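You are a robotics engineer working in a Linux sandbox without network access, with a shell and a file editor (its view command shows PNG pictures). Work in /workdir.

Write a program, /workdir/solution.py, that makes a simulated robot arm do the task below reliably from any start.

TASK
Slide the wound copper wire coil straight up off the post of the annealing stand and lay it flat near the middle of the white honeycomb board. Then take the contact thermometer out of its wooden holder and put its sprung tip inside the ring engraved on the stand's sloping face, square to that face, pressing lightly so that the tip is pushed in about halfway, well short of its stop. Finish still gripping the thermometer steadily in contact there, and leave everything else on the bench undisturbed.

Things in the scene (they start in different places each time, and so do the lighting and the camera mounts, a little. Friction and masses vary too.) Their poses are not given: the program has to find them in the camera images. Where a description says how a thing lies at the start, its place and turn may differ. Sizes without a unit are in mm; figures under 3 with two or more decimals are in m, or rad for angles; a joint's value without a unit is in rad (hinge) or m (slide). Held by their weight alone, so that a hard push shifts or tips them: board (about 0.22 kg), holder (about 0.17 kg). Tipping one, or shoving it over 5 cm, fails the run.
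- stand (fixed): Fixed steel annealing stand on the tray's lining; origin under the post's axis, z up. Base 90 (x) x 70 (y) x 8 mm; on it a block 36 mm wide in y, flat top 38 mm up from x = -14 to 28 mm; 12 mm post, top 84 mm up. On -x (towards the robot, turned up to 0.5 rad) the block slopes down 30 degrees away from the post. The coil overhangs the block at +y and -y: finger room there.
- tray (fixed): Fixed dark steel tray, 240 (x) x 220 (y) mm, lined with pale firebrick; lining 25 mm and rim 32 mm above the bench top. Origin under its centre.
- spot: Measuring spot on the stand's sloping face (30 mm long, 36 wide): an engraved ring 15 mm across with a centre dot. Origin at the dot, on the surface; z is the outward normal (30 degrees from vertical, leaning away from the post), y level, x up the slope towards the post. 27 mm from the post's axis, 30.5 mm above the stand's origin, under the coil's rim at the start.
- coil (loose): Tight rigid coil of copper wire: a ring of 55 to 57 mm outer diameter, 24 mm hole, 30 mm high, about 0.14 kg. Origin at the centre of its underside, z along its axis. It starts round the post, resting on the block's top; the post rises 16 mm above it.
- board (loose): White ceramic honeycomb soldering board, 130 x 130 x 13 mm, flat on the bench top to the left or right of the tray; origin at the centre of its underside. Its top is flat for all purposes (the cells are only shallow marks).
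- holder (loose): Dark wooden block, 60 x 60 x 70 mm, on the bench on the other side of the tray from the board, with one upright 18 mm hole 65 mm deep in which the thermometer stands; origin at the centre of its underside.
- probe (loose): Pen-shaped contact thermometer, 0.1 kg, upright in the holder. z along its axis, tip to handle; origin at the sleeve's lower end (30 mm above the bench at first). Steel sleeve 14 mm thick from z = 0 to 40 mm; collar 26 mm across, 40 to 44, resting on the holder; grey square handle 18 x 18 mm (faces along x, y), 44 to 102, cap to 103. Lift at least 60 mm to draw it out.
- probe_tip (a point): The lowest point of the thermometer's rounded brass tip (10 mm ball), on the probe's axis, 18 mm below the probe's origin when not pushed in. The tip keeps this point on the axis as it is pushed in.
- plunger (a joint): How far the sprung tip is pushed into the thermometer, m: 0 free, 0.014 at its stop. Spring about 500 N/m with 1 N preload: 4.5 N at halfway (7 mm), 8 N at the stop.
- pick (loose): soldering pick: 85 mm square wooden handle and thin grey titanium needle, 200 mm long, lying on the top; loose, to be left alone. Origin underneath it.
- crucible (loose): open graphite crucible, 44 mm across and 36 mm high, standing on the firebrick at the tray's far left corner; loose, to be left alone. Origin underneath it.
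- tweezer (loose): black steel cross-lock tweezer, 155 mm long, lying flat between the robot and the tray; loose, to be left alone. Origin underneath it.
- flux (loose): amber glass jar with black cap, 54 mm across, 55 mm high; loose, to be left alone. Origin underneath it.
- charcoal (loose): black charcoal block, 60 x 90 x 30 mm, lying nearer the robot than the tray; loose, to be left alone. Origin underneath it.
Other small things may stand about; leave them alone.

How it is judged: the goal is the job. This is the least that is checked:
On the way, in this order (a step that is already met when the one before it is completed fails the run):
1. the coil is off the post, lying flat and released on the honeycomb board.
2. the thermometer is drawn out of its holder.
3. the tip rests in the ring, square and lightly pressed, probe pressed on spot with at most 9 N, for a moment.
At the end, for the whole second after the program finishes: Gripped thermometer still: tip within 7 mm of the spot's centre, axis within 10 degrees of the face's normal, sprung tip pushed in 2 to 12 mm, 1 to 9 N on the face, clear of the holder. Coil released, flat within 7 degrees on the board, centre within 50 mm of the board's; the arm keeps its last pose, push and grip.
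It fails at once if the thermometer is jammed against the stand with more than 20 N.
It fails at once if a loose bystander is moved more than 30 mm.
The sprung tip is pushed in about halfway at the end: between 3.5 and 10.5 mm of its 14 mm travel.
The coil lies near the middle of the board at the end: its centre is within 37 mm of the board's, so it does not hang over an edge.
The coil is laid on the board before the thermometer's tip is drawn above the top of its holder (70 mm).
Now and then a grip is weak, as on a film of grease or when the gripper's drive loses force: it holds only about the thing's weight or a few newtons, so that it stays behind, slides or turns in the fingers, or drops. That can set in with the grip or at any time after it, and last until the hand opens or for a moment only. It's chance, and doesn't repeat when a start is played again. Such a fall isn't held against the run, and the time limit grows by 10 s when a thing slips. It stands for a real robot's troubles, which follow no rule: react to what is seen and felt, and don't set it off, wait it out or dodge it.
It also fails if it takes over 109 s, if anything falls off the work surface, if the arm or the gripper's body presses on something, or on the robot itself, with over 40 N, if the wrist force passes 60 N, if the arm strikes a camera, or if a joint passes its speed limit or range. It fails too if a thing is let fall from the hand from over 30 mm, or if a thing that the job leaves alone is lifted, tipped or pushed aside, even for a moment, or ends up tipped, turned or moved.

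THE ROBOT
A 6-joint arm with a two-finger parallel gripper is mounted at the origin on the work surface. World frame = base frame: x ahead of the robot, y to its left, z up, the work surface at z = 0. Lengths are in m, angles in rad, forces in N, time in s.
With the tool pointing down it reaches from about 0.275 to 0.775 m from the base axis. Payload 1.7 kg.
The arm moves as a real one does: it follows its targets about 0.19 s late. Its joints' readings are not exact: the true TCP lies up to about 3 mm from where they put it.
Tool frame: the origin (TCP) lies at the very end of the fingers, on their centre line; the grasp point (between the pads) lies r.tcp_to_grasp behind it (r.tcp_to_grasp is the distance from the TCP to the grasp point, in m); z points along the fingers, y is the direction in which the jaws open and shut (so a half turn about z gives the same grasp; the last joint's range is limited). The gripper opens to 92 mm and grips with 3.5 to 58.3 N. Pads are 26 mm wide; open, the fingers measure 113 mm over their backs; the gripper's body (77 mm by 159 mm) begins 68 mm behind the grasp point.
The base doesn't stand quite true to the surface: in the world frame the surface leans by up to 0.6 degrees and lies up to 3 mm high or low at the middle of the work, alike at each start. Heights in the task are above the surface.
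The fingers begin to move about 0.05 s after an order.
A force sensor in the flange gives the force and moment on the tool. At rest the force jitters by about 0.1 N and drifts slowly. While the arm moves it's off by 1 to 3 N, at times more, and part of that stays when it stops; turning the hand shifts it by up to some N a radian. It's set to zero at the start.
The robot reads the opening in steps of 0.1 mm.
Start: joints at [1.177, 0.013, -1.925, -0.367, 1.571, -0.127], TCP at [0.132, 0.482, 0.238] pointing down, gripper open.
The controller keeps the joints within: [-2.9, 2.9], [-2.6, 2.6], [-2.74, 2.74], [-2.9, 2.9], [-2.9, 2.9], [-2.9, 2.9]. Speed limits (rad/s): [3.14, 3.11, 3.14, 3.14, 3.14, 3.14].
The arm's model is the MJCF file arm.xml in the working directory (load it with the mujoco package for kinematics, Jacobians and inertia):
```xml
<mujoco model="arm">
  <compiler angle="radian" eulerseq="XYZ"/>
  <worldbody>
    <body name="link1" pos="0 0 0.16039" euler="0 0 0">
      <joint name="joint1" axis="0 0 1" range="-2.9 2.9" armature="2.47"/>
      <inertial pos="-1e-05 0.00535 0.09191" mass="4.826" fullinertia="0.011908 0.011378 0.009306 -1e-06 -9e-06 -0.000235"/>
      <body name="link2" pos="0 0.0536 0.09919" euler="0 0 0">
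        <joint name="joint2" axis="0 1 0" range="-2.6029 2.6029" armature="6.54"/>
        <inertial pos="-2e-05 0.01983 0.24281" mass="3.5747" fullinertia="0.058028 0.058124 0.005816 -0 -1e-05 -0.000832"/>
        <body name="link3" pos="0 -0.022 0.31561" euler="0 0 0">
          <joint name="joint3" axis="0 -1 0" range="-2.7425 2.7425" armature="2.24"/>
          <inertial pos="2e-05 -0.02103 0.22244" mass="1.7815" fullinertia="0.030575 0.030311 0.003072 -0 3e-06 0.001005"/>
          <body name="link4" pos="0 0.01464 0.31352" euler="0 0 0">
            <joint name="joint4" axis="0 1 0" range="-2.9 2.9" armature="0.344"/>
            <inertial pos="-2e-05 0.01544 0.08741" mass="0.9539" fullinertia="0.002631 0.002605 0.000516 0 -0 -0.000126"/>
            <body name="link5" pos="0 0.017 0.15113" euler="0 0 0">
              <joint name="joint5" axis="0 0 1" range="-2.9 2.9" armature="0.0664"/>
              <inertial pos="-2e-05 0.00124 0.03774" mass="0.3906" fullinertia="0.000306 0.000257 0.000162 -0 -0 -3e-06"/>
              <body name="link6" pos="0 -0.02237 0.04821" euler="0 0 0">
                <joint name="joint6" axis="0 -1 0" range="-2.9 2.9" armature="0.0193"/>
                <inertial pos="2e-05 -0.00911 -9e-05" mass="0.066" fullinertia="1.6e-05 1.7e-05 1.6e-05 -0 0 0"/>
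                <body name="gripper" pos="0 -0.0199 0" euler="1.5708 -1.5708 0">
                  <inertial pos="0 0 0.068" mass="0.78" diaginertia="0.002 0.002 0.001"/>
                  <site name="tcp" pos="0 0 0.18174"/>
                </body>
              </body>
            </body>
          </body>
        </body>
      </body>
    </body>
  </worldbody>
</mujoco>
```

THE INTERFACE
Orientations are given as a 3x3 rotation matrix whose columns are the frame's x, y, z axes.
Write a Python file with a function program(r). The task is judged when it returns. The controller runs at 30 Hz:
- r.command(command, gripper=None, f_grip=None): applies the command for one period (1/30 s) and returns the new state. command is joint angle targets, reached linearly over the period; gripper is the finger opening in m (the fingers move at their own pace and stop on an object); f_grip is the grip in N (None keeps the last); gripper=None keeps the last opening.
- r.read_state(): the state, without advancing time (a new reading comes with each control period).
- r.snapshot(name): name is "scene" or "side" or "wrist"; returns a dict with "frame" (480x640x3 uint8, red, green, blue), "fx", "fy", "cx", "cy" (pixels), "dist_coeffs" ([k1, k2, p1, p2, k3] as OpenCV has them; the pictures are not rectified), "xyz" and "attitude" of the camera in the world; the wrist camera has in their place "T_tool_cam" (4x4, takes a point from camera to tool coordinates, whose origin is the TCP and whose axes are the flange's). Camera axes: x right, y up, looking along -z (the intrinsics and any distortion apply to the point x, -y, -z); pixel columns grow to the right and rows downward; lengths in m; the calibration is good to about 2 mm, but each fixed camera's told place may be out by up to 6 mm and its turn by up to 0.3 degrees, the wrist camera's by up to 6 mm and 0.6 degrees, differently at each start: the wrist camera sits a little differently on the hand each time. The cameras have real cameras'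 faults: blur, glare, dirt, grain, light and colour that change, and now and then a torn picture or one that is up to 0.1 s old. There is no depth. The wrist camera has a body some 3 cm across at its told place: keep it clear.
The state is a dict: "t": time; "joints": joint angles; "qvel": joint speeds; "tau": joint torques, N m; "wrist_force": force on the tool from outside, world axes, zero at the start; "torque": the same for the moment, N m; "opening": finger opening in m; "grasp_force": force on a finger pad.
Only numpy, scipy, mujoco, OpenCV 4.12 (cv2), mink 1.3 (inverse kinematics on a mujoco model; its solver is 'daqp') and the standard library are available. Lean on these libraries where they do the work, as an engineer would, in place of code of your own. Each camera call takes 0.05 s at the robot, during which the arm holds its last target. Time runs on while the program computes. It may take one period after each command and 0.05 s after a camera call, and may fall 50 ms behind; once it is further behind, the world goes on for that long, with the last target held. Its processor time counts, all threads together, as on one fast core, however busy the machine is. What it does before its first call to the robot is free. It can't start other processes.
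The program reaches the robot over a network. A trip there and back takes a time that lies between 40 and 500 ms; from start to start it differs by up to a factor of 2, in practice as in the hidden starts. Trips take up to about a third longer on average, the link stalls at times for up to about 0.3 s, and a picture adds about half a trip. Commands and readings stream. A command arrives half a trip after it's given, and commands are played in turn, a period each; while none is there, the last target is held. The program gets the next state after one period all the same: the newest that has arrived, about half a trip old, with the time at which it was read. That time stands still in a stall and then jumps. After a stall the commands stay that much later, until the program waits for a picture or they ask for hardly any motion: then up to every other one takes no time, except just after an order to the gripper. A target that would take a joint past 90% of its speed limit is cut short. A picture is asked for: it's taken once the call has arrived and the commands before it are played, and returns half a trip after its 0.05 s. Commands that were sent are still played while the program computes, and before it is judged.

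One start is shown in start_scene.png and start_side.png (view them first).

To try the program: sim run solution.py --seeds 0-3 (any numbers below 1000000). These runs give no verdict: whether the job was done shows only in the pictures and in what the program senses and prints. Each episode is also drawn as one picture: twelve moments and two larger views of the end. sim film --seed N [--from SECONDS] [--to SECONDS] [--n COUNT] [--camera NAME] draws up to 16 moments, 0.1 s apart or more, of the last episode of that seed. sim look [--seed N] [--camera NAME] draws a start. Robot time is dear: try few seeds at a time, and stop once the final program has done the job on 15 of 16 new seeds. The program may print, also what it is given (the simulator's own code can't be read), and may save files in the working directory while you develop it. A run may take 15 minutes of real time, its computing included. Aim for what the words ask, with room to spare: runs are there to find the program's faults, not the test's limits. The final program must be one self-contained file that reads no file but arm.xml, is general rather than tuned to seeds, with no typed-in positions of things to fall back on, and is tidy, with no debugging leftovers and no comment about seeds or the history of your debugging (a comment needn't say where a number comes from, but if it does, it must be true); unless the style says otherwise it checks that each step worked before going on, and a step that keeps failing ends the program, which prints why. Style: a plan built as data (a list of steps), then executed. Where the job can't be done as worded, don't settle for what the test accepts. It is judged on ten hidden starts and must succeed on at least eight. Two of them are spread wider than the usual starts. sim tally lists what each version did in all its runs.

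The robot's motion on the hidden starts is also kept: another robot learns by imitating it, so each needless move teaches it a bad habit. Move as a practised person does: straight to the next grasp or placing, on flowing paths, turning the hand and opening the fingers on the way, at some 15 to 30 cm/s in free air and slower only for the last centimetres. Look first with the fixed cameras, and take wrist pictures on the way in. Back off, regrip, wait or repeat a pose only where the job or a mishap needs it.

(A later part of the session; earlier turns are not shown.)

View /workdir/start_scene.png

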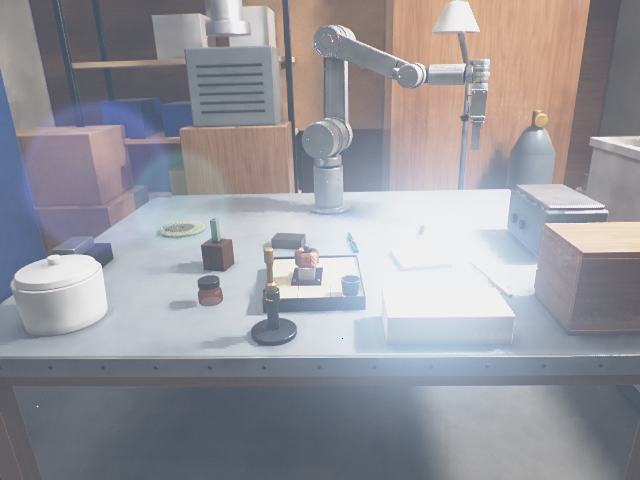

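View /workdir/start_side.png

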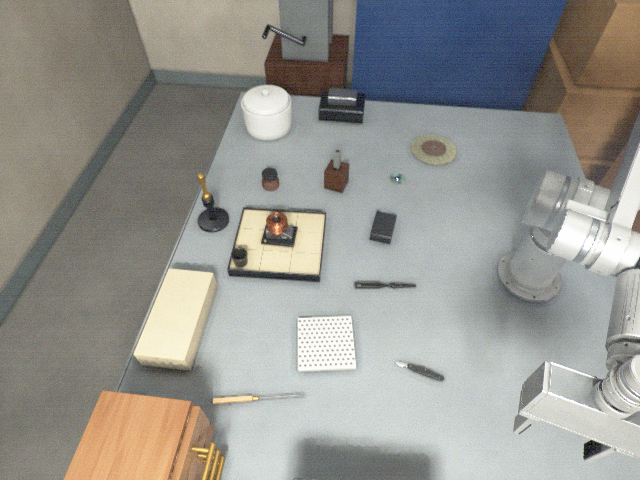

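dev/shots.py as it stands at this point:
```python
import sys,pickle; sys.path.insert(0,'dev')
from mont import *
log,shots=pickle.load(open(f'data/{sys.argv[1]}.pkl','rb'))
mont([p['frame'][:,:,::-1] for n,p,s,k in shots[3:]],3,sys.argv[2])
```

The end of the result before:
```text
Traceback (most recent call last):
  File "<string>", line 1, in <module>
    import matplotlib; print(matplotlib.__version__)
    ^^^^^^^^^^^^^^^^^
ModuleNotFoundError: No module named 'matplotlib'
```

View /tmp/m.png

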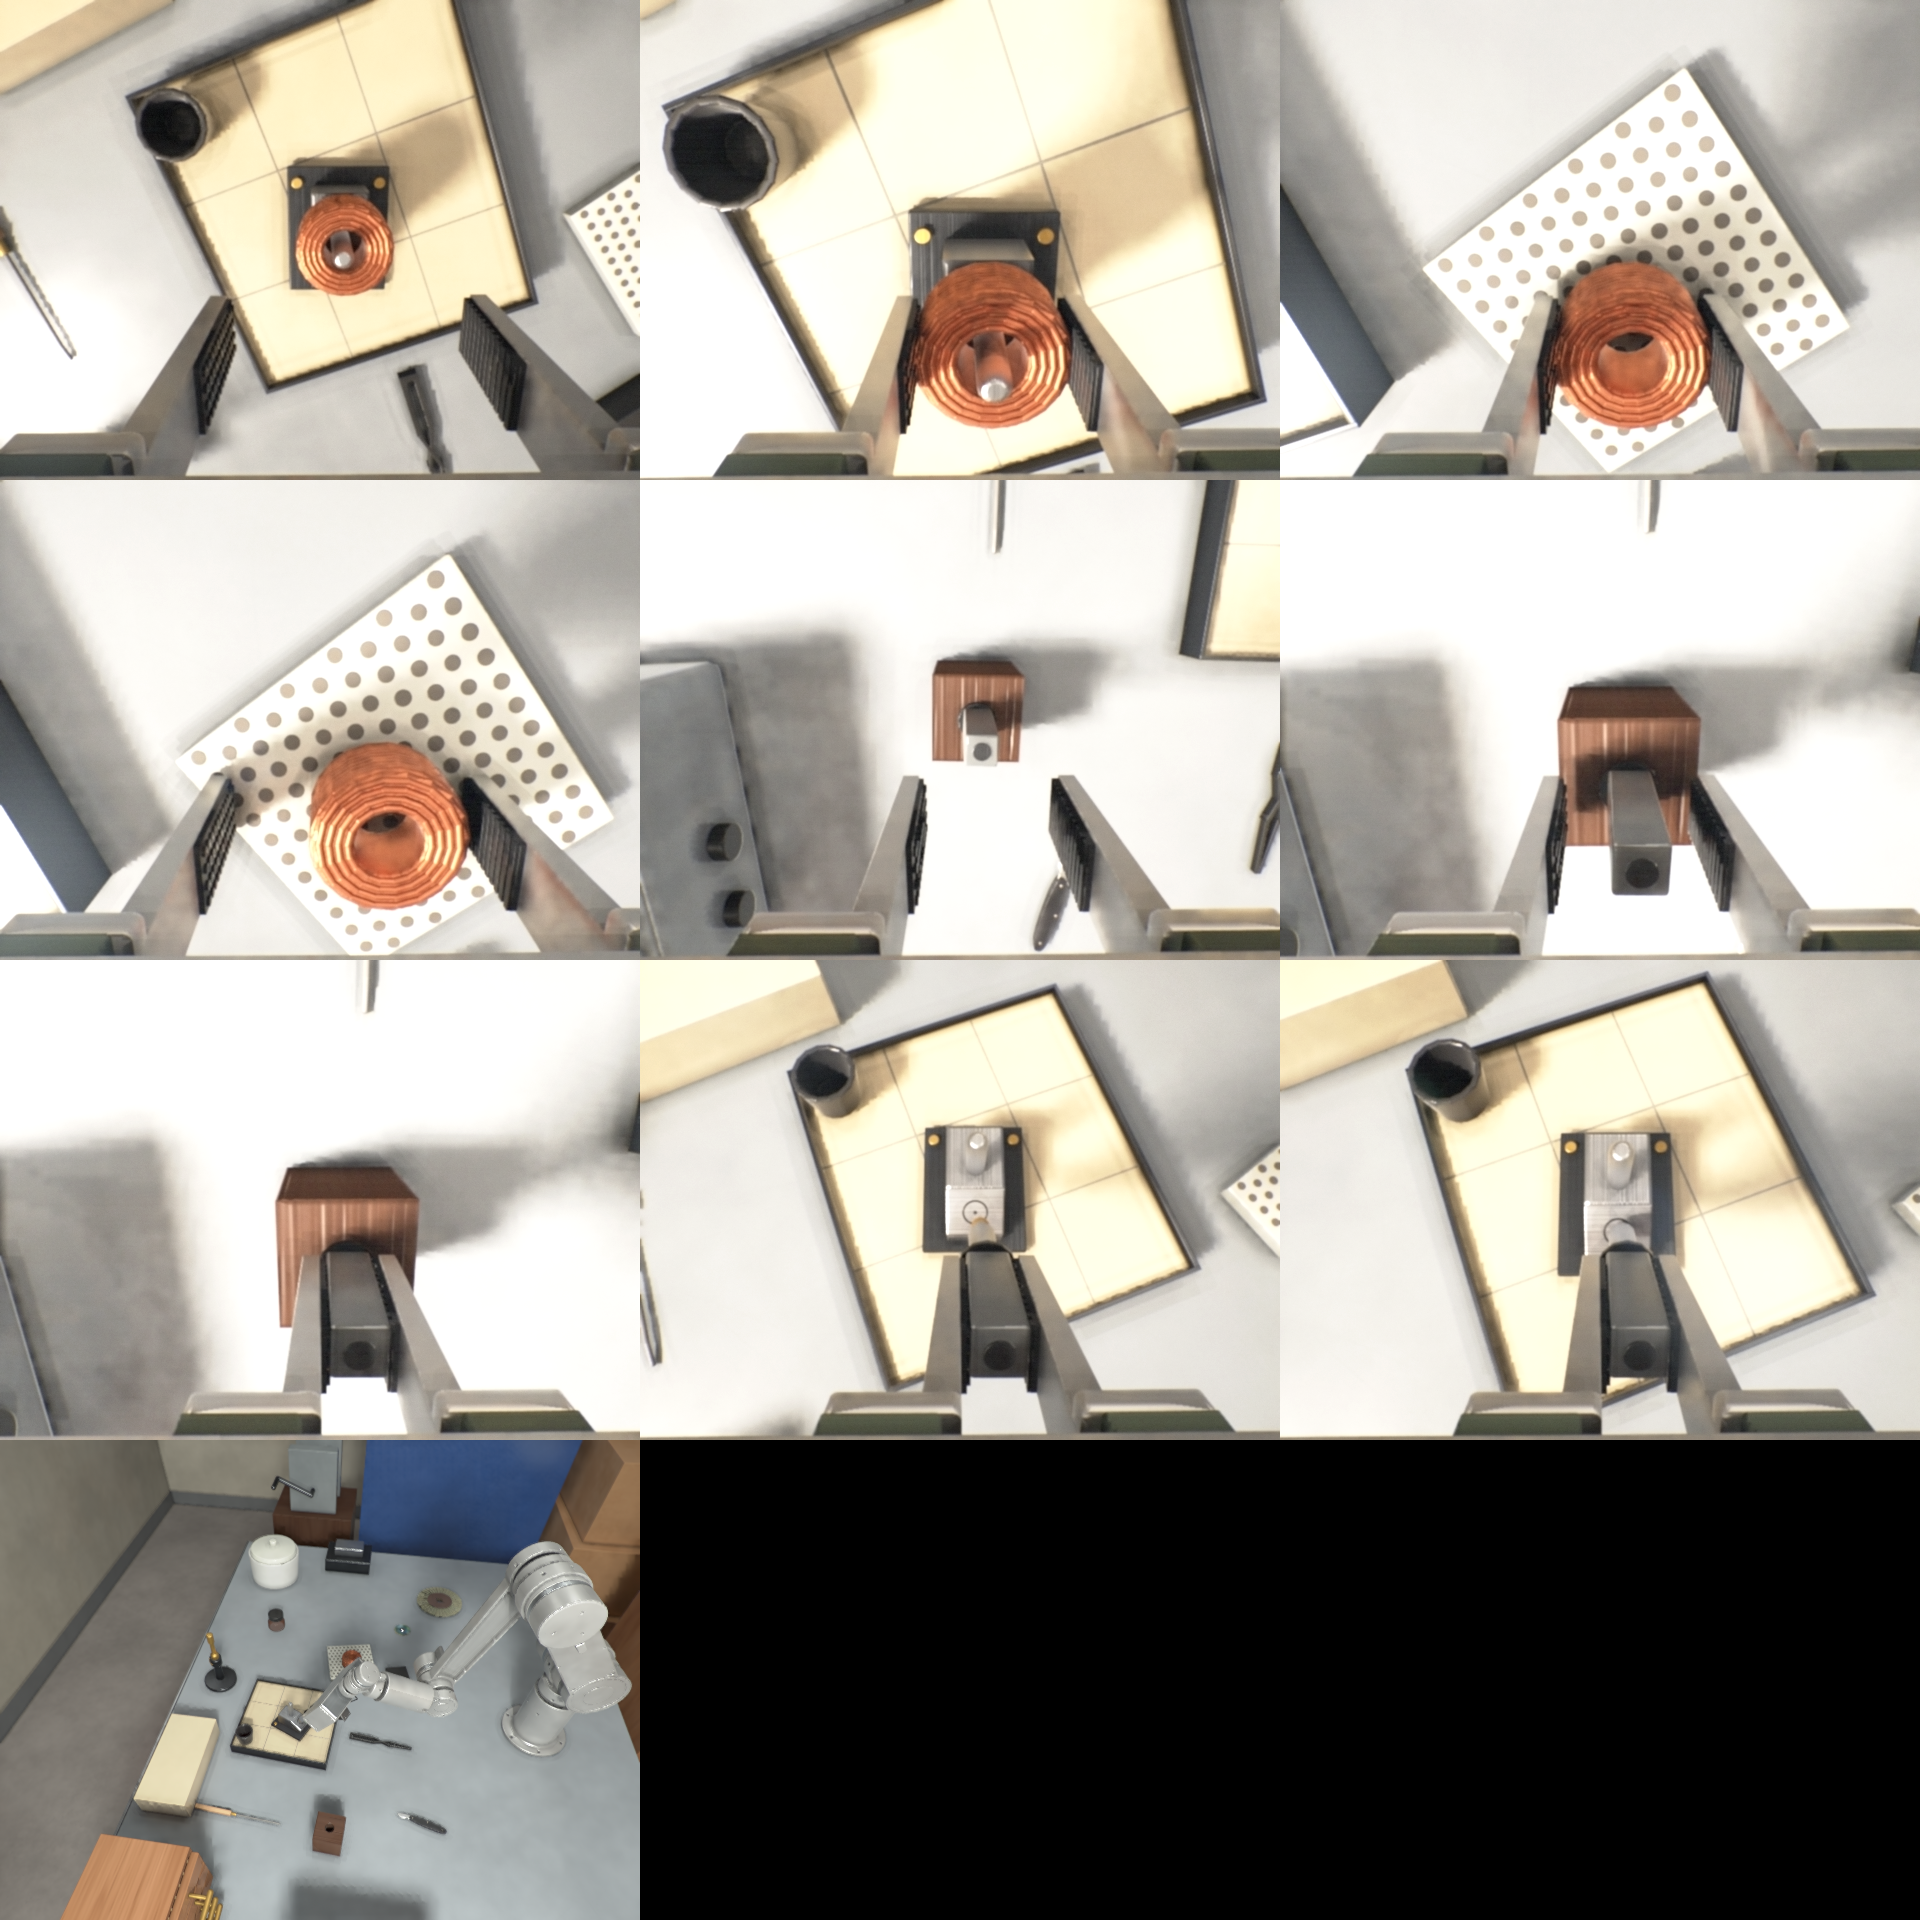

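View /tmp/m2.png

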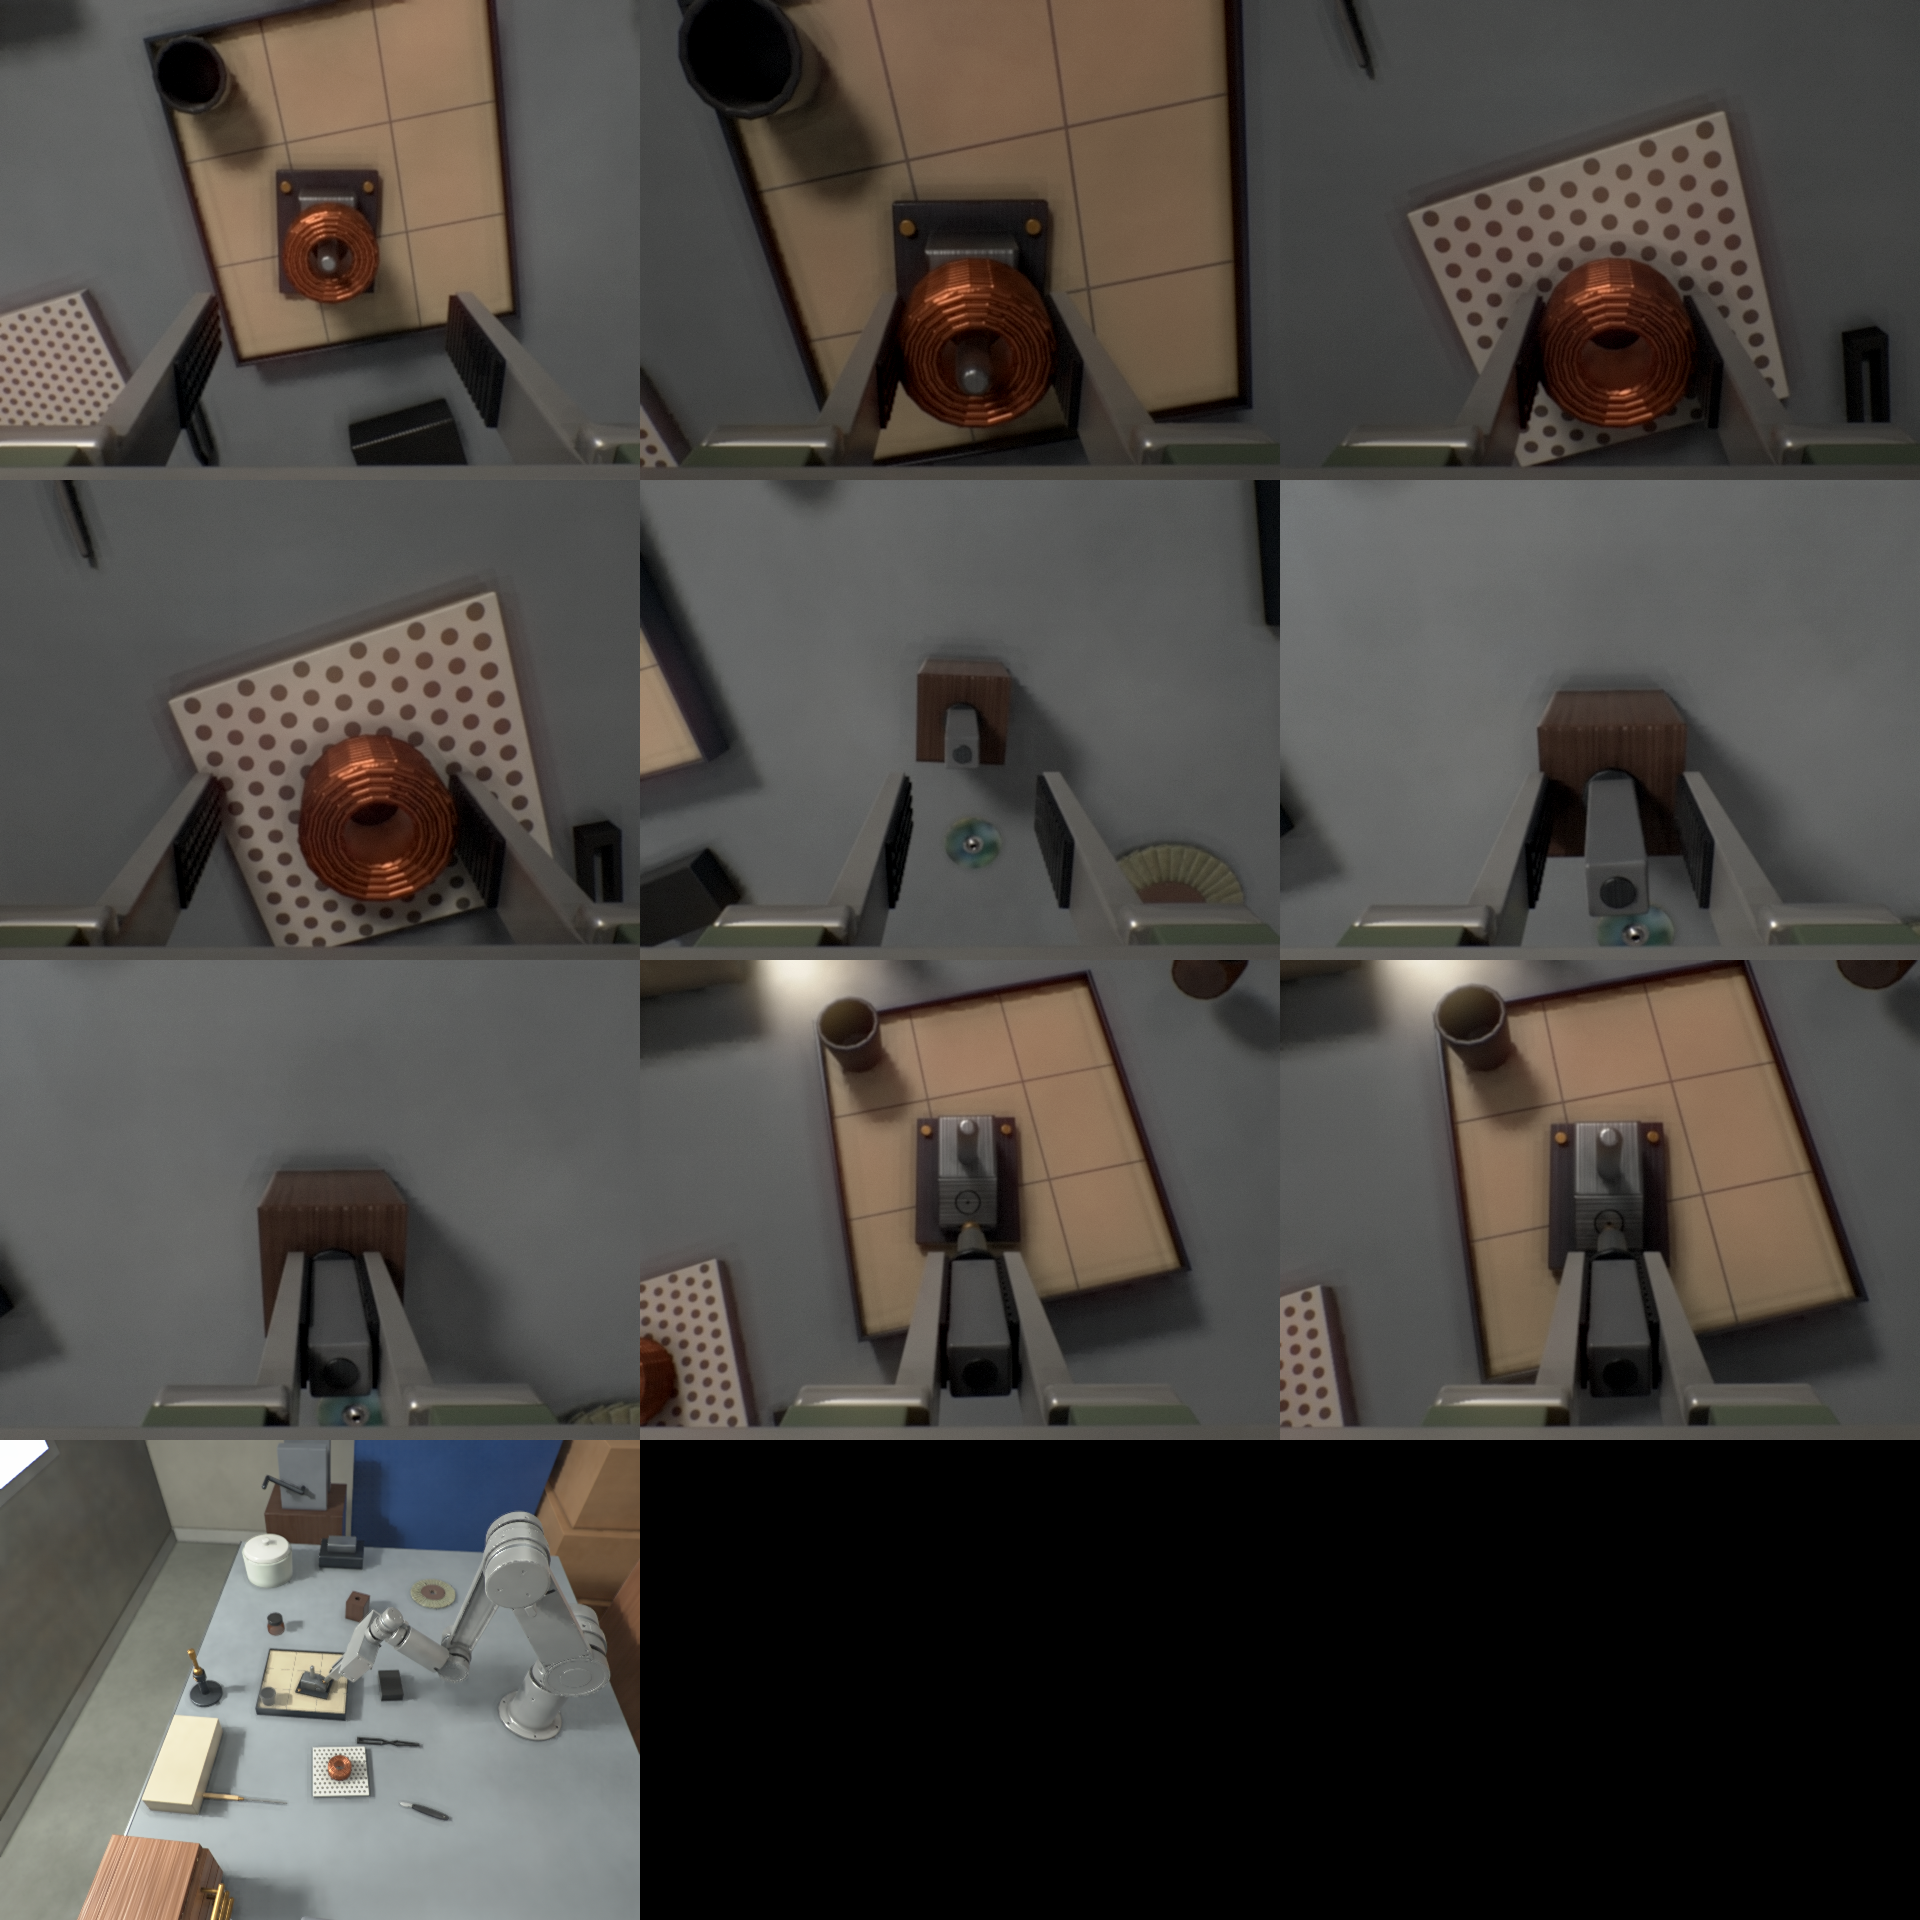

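```bash
cd /workdir; cat > dev/plot.py <<'E'
import sys,pickle,cv2,numpy as np,mujoco
m=mujoco.MjModel.from_xml_path('arm.xml'); d=mujoco.MjData(m)
def fk(q):
    d.qpos[:]=q; mujoco.mj_kinematics(m,d); T=np.eye(4); T[:3,3]=d.site_xpos[0]; T[:3,:3]=d.site_xmat[0].reshape(3,3); return T
def plot(panels,t,path,marks=()):
    W,H=1800,210; im=np.full((H*len(panels),W,3),255,np.uint8)
    X=lambda t_:np.int32(60+(t_-t[0])/(t[-1]-t[0])*(W-70))
    for k,(name,Y,lim) in enumerate(panels):
        Y=np.array(Y).reshape(len(t),-1); lo,hi=lim or (Y.min(),Y.max()+1e-9)
        yy=lambda y:np.int32(k*H+H-15-(np.clip(y,lo,hi)-lo)/(hi-lo)*(H-25))
        for v in np.linspace(lo,hi,5): cv2.line(im,(60,int(yy(v))),(W,int(yy(v))),(220,220,220)); cv2.putText(im,'%.3g'%v,(2,int(yy(v))),0,.4,(0,0,0))
        for s in range(int(t[0])+1,int(t[-1])+1): cv2.line(im,(int(X(s)),k*H+10),(int(X(s)),k*H+H-15),(230,230,230)); cv2.putText(im,str(s),(int(X(s)),k*H+H-3),0,.35,(0,0,0))
        for s in marks:
            if t[0]<s<t[-1]: cv2.line(im,(int(X(s)),k*H+10),(int(X(s)),k*H+H-15),(0,200,255))
        for j in range(Y.shape[1]): cv2.polylines(im,[np.c_[X(t),yy(Y[:,j])]],False,[(0,0,255),(0,160,0),(255,0,0),(0,0,0)][j%4],1,cv2.LINE_AA)
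        cv2.putText(im,name,(70,k*H+22),0,.5,(0,0,0))
    cv2.imwrite(path,im)
if __name__=='__main__':
    log,shots=pickle.load(open(f'data/{sys.argv[1]}.pkl','rb'))
    if len(sys.argv)>3: log=[l for l in log if float(sys.argv[3])<l[3]['t']<float(sys.argv[4])]
    t=np.array([l[3]['t'] for l in log]); C=np.array([fk(l[0])[:3,3] for l in log]); M=np.array([fk(l[3]['joints'])[:3,3] for l in log])
    g=lambda k:np.array([l[3][k] for l in log])
    sp=np.linalg.norm(np.gradient(M,axis=0),axis=1)/np.maximum(np.gradient(t),1/30)
    plot([('z cmd, meas mm',np.c_[C[:,2],M[:,2]]*1e3,None),('speed',sp,(0,.4)),('meas-cmd mm',(M-C)*1e3,(-3,3)),('force',g('wrist_force'),(-8,8)),('torque',g('torque'),(-.8,.8)),('opening mm, grip',np.c_[g('opening')*1e3,g('grasp_force')],(0,100))],t,sys.argv[2],[s[2]['t'] for s in shots])
E
python dev/plot.py x0 /tmp/m.png;python dev/plot.py x1 /tmp/m2.png
```

View /tmp/m.png

View /tmp/m2.png

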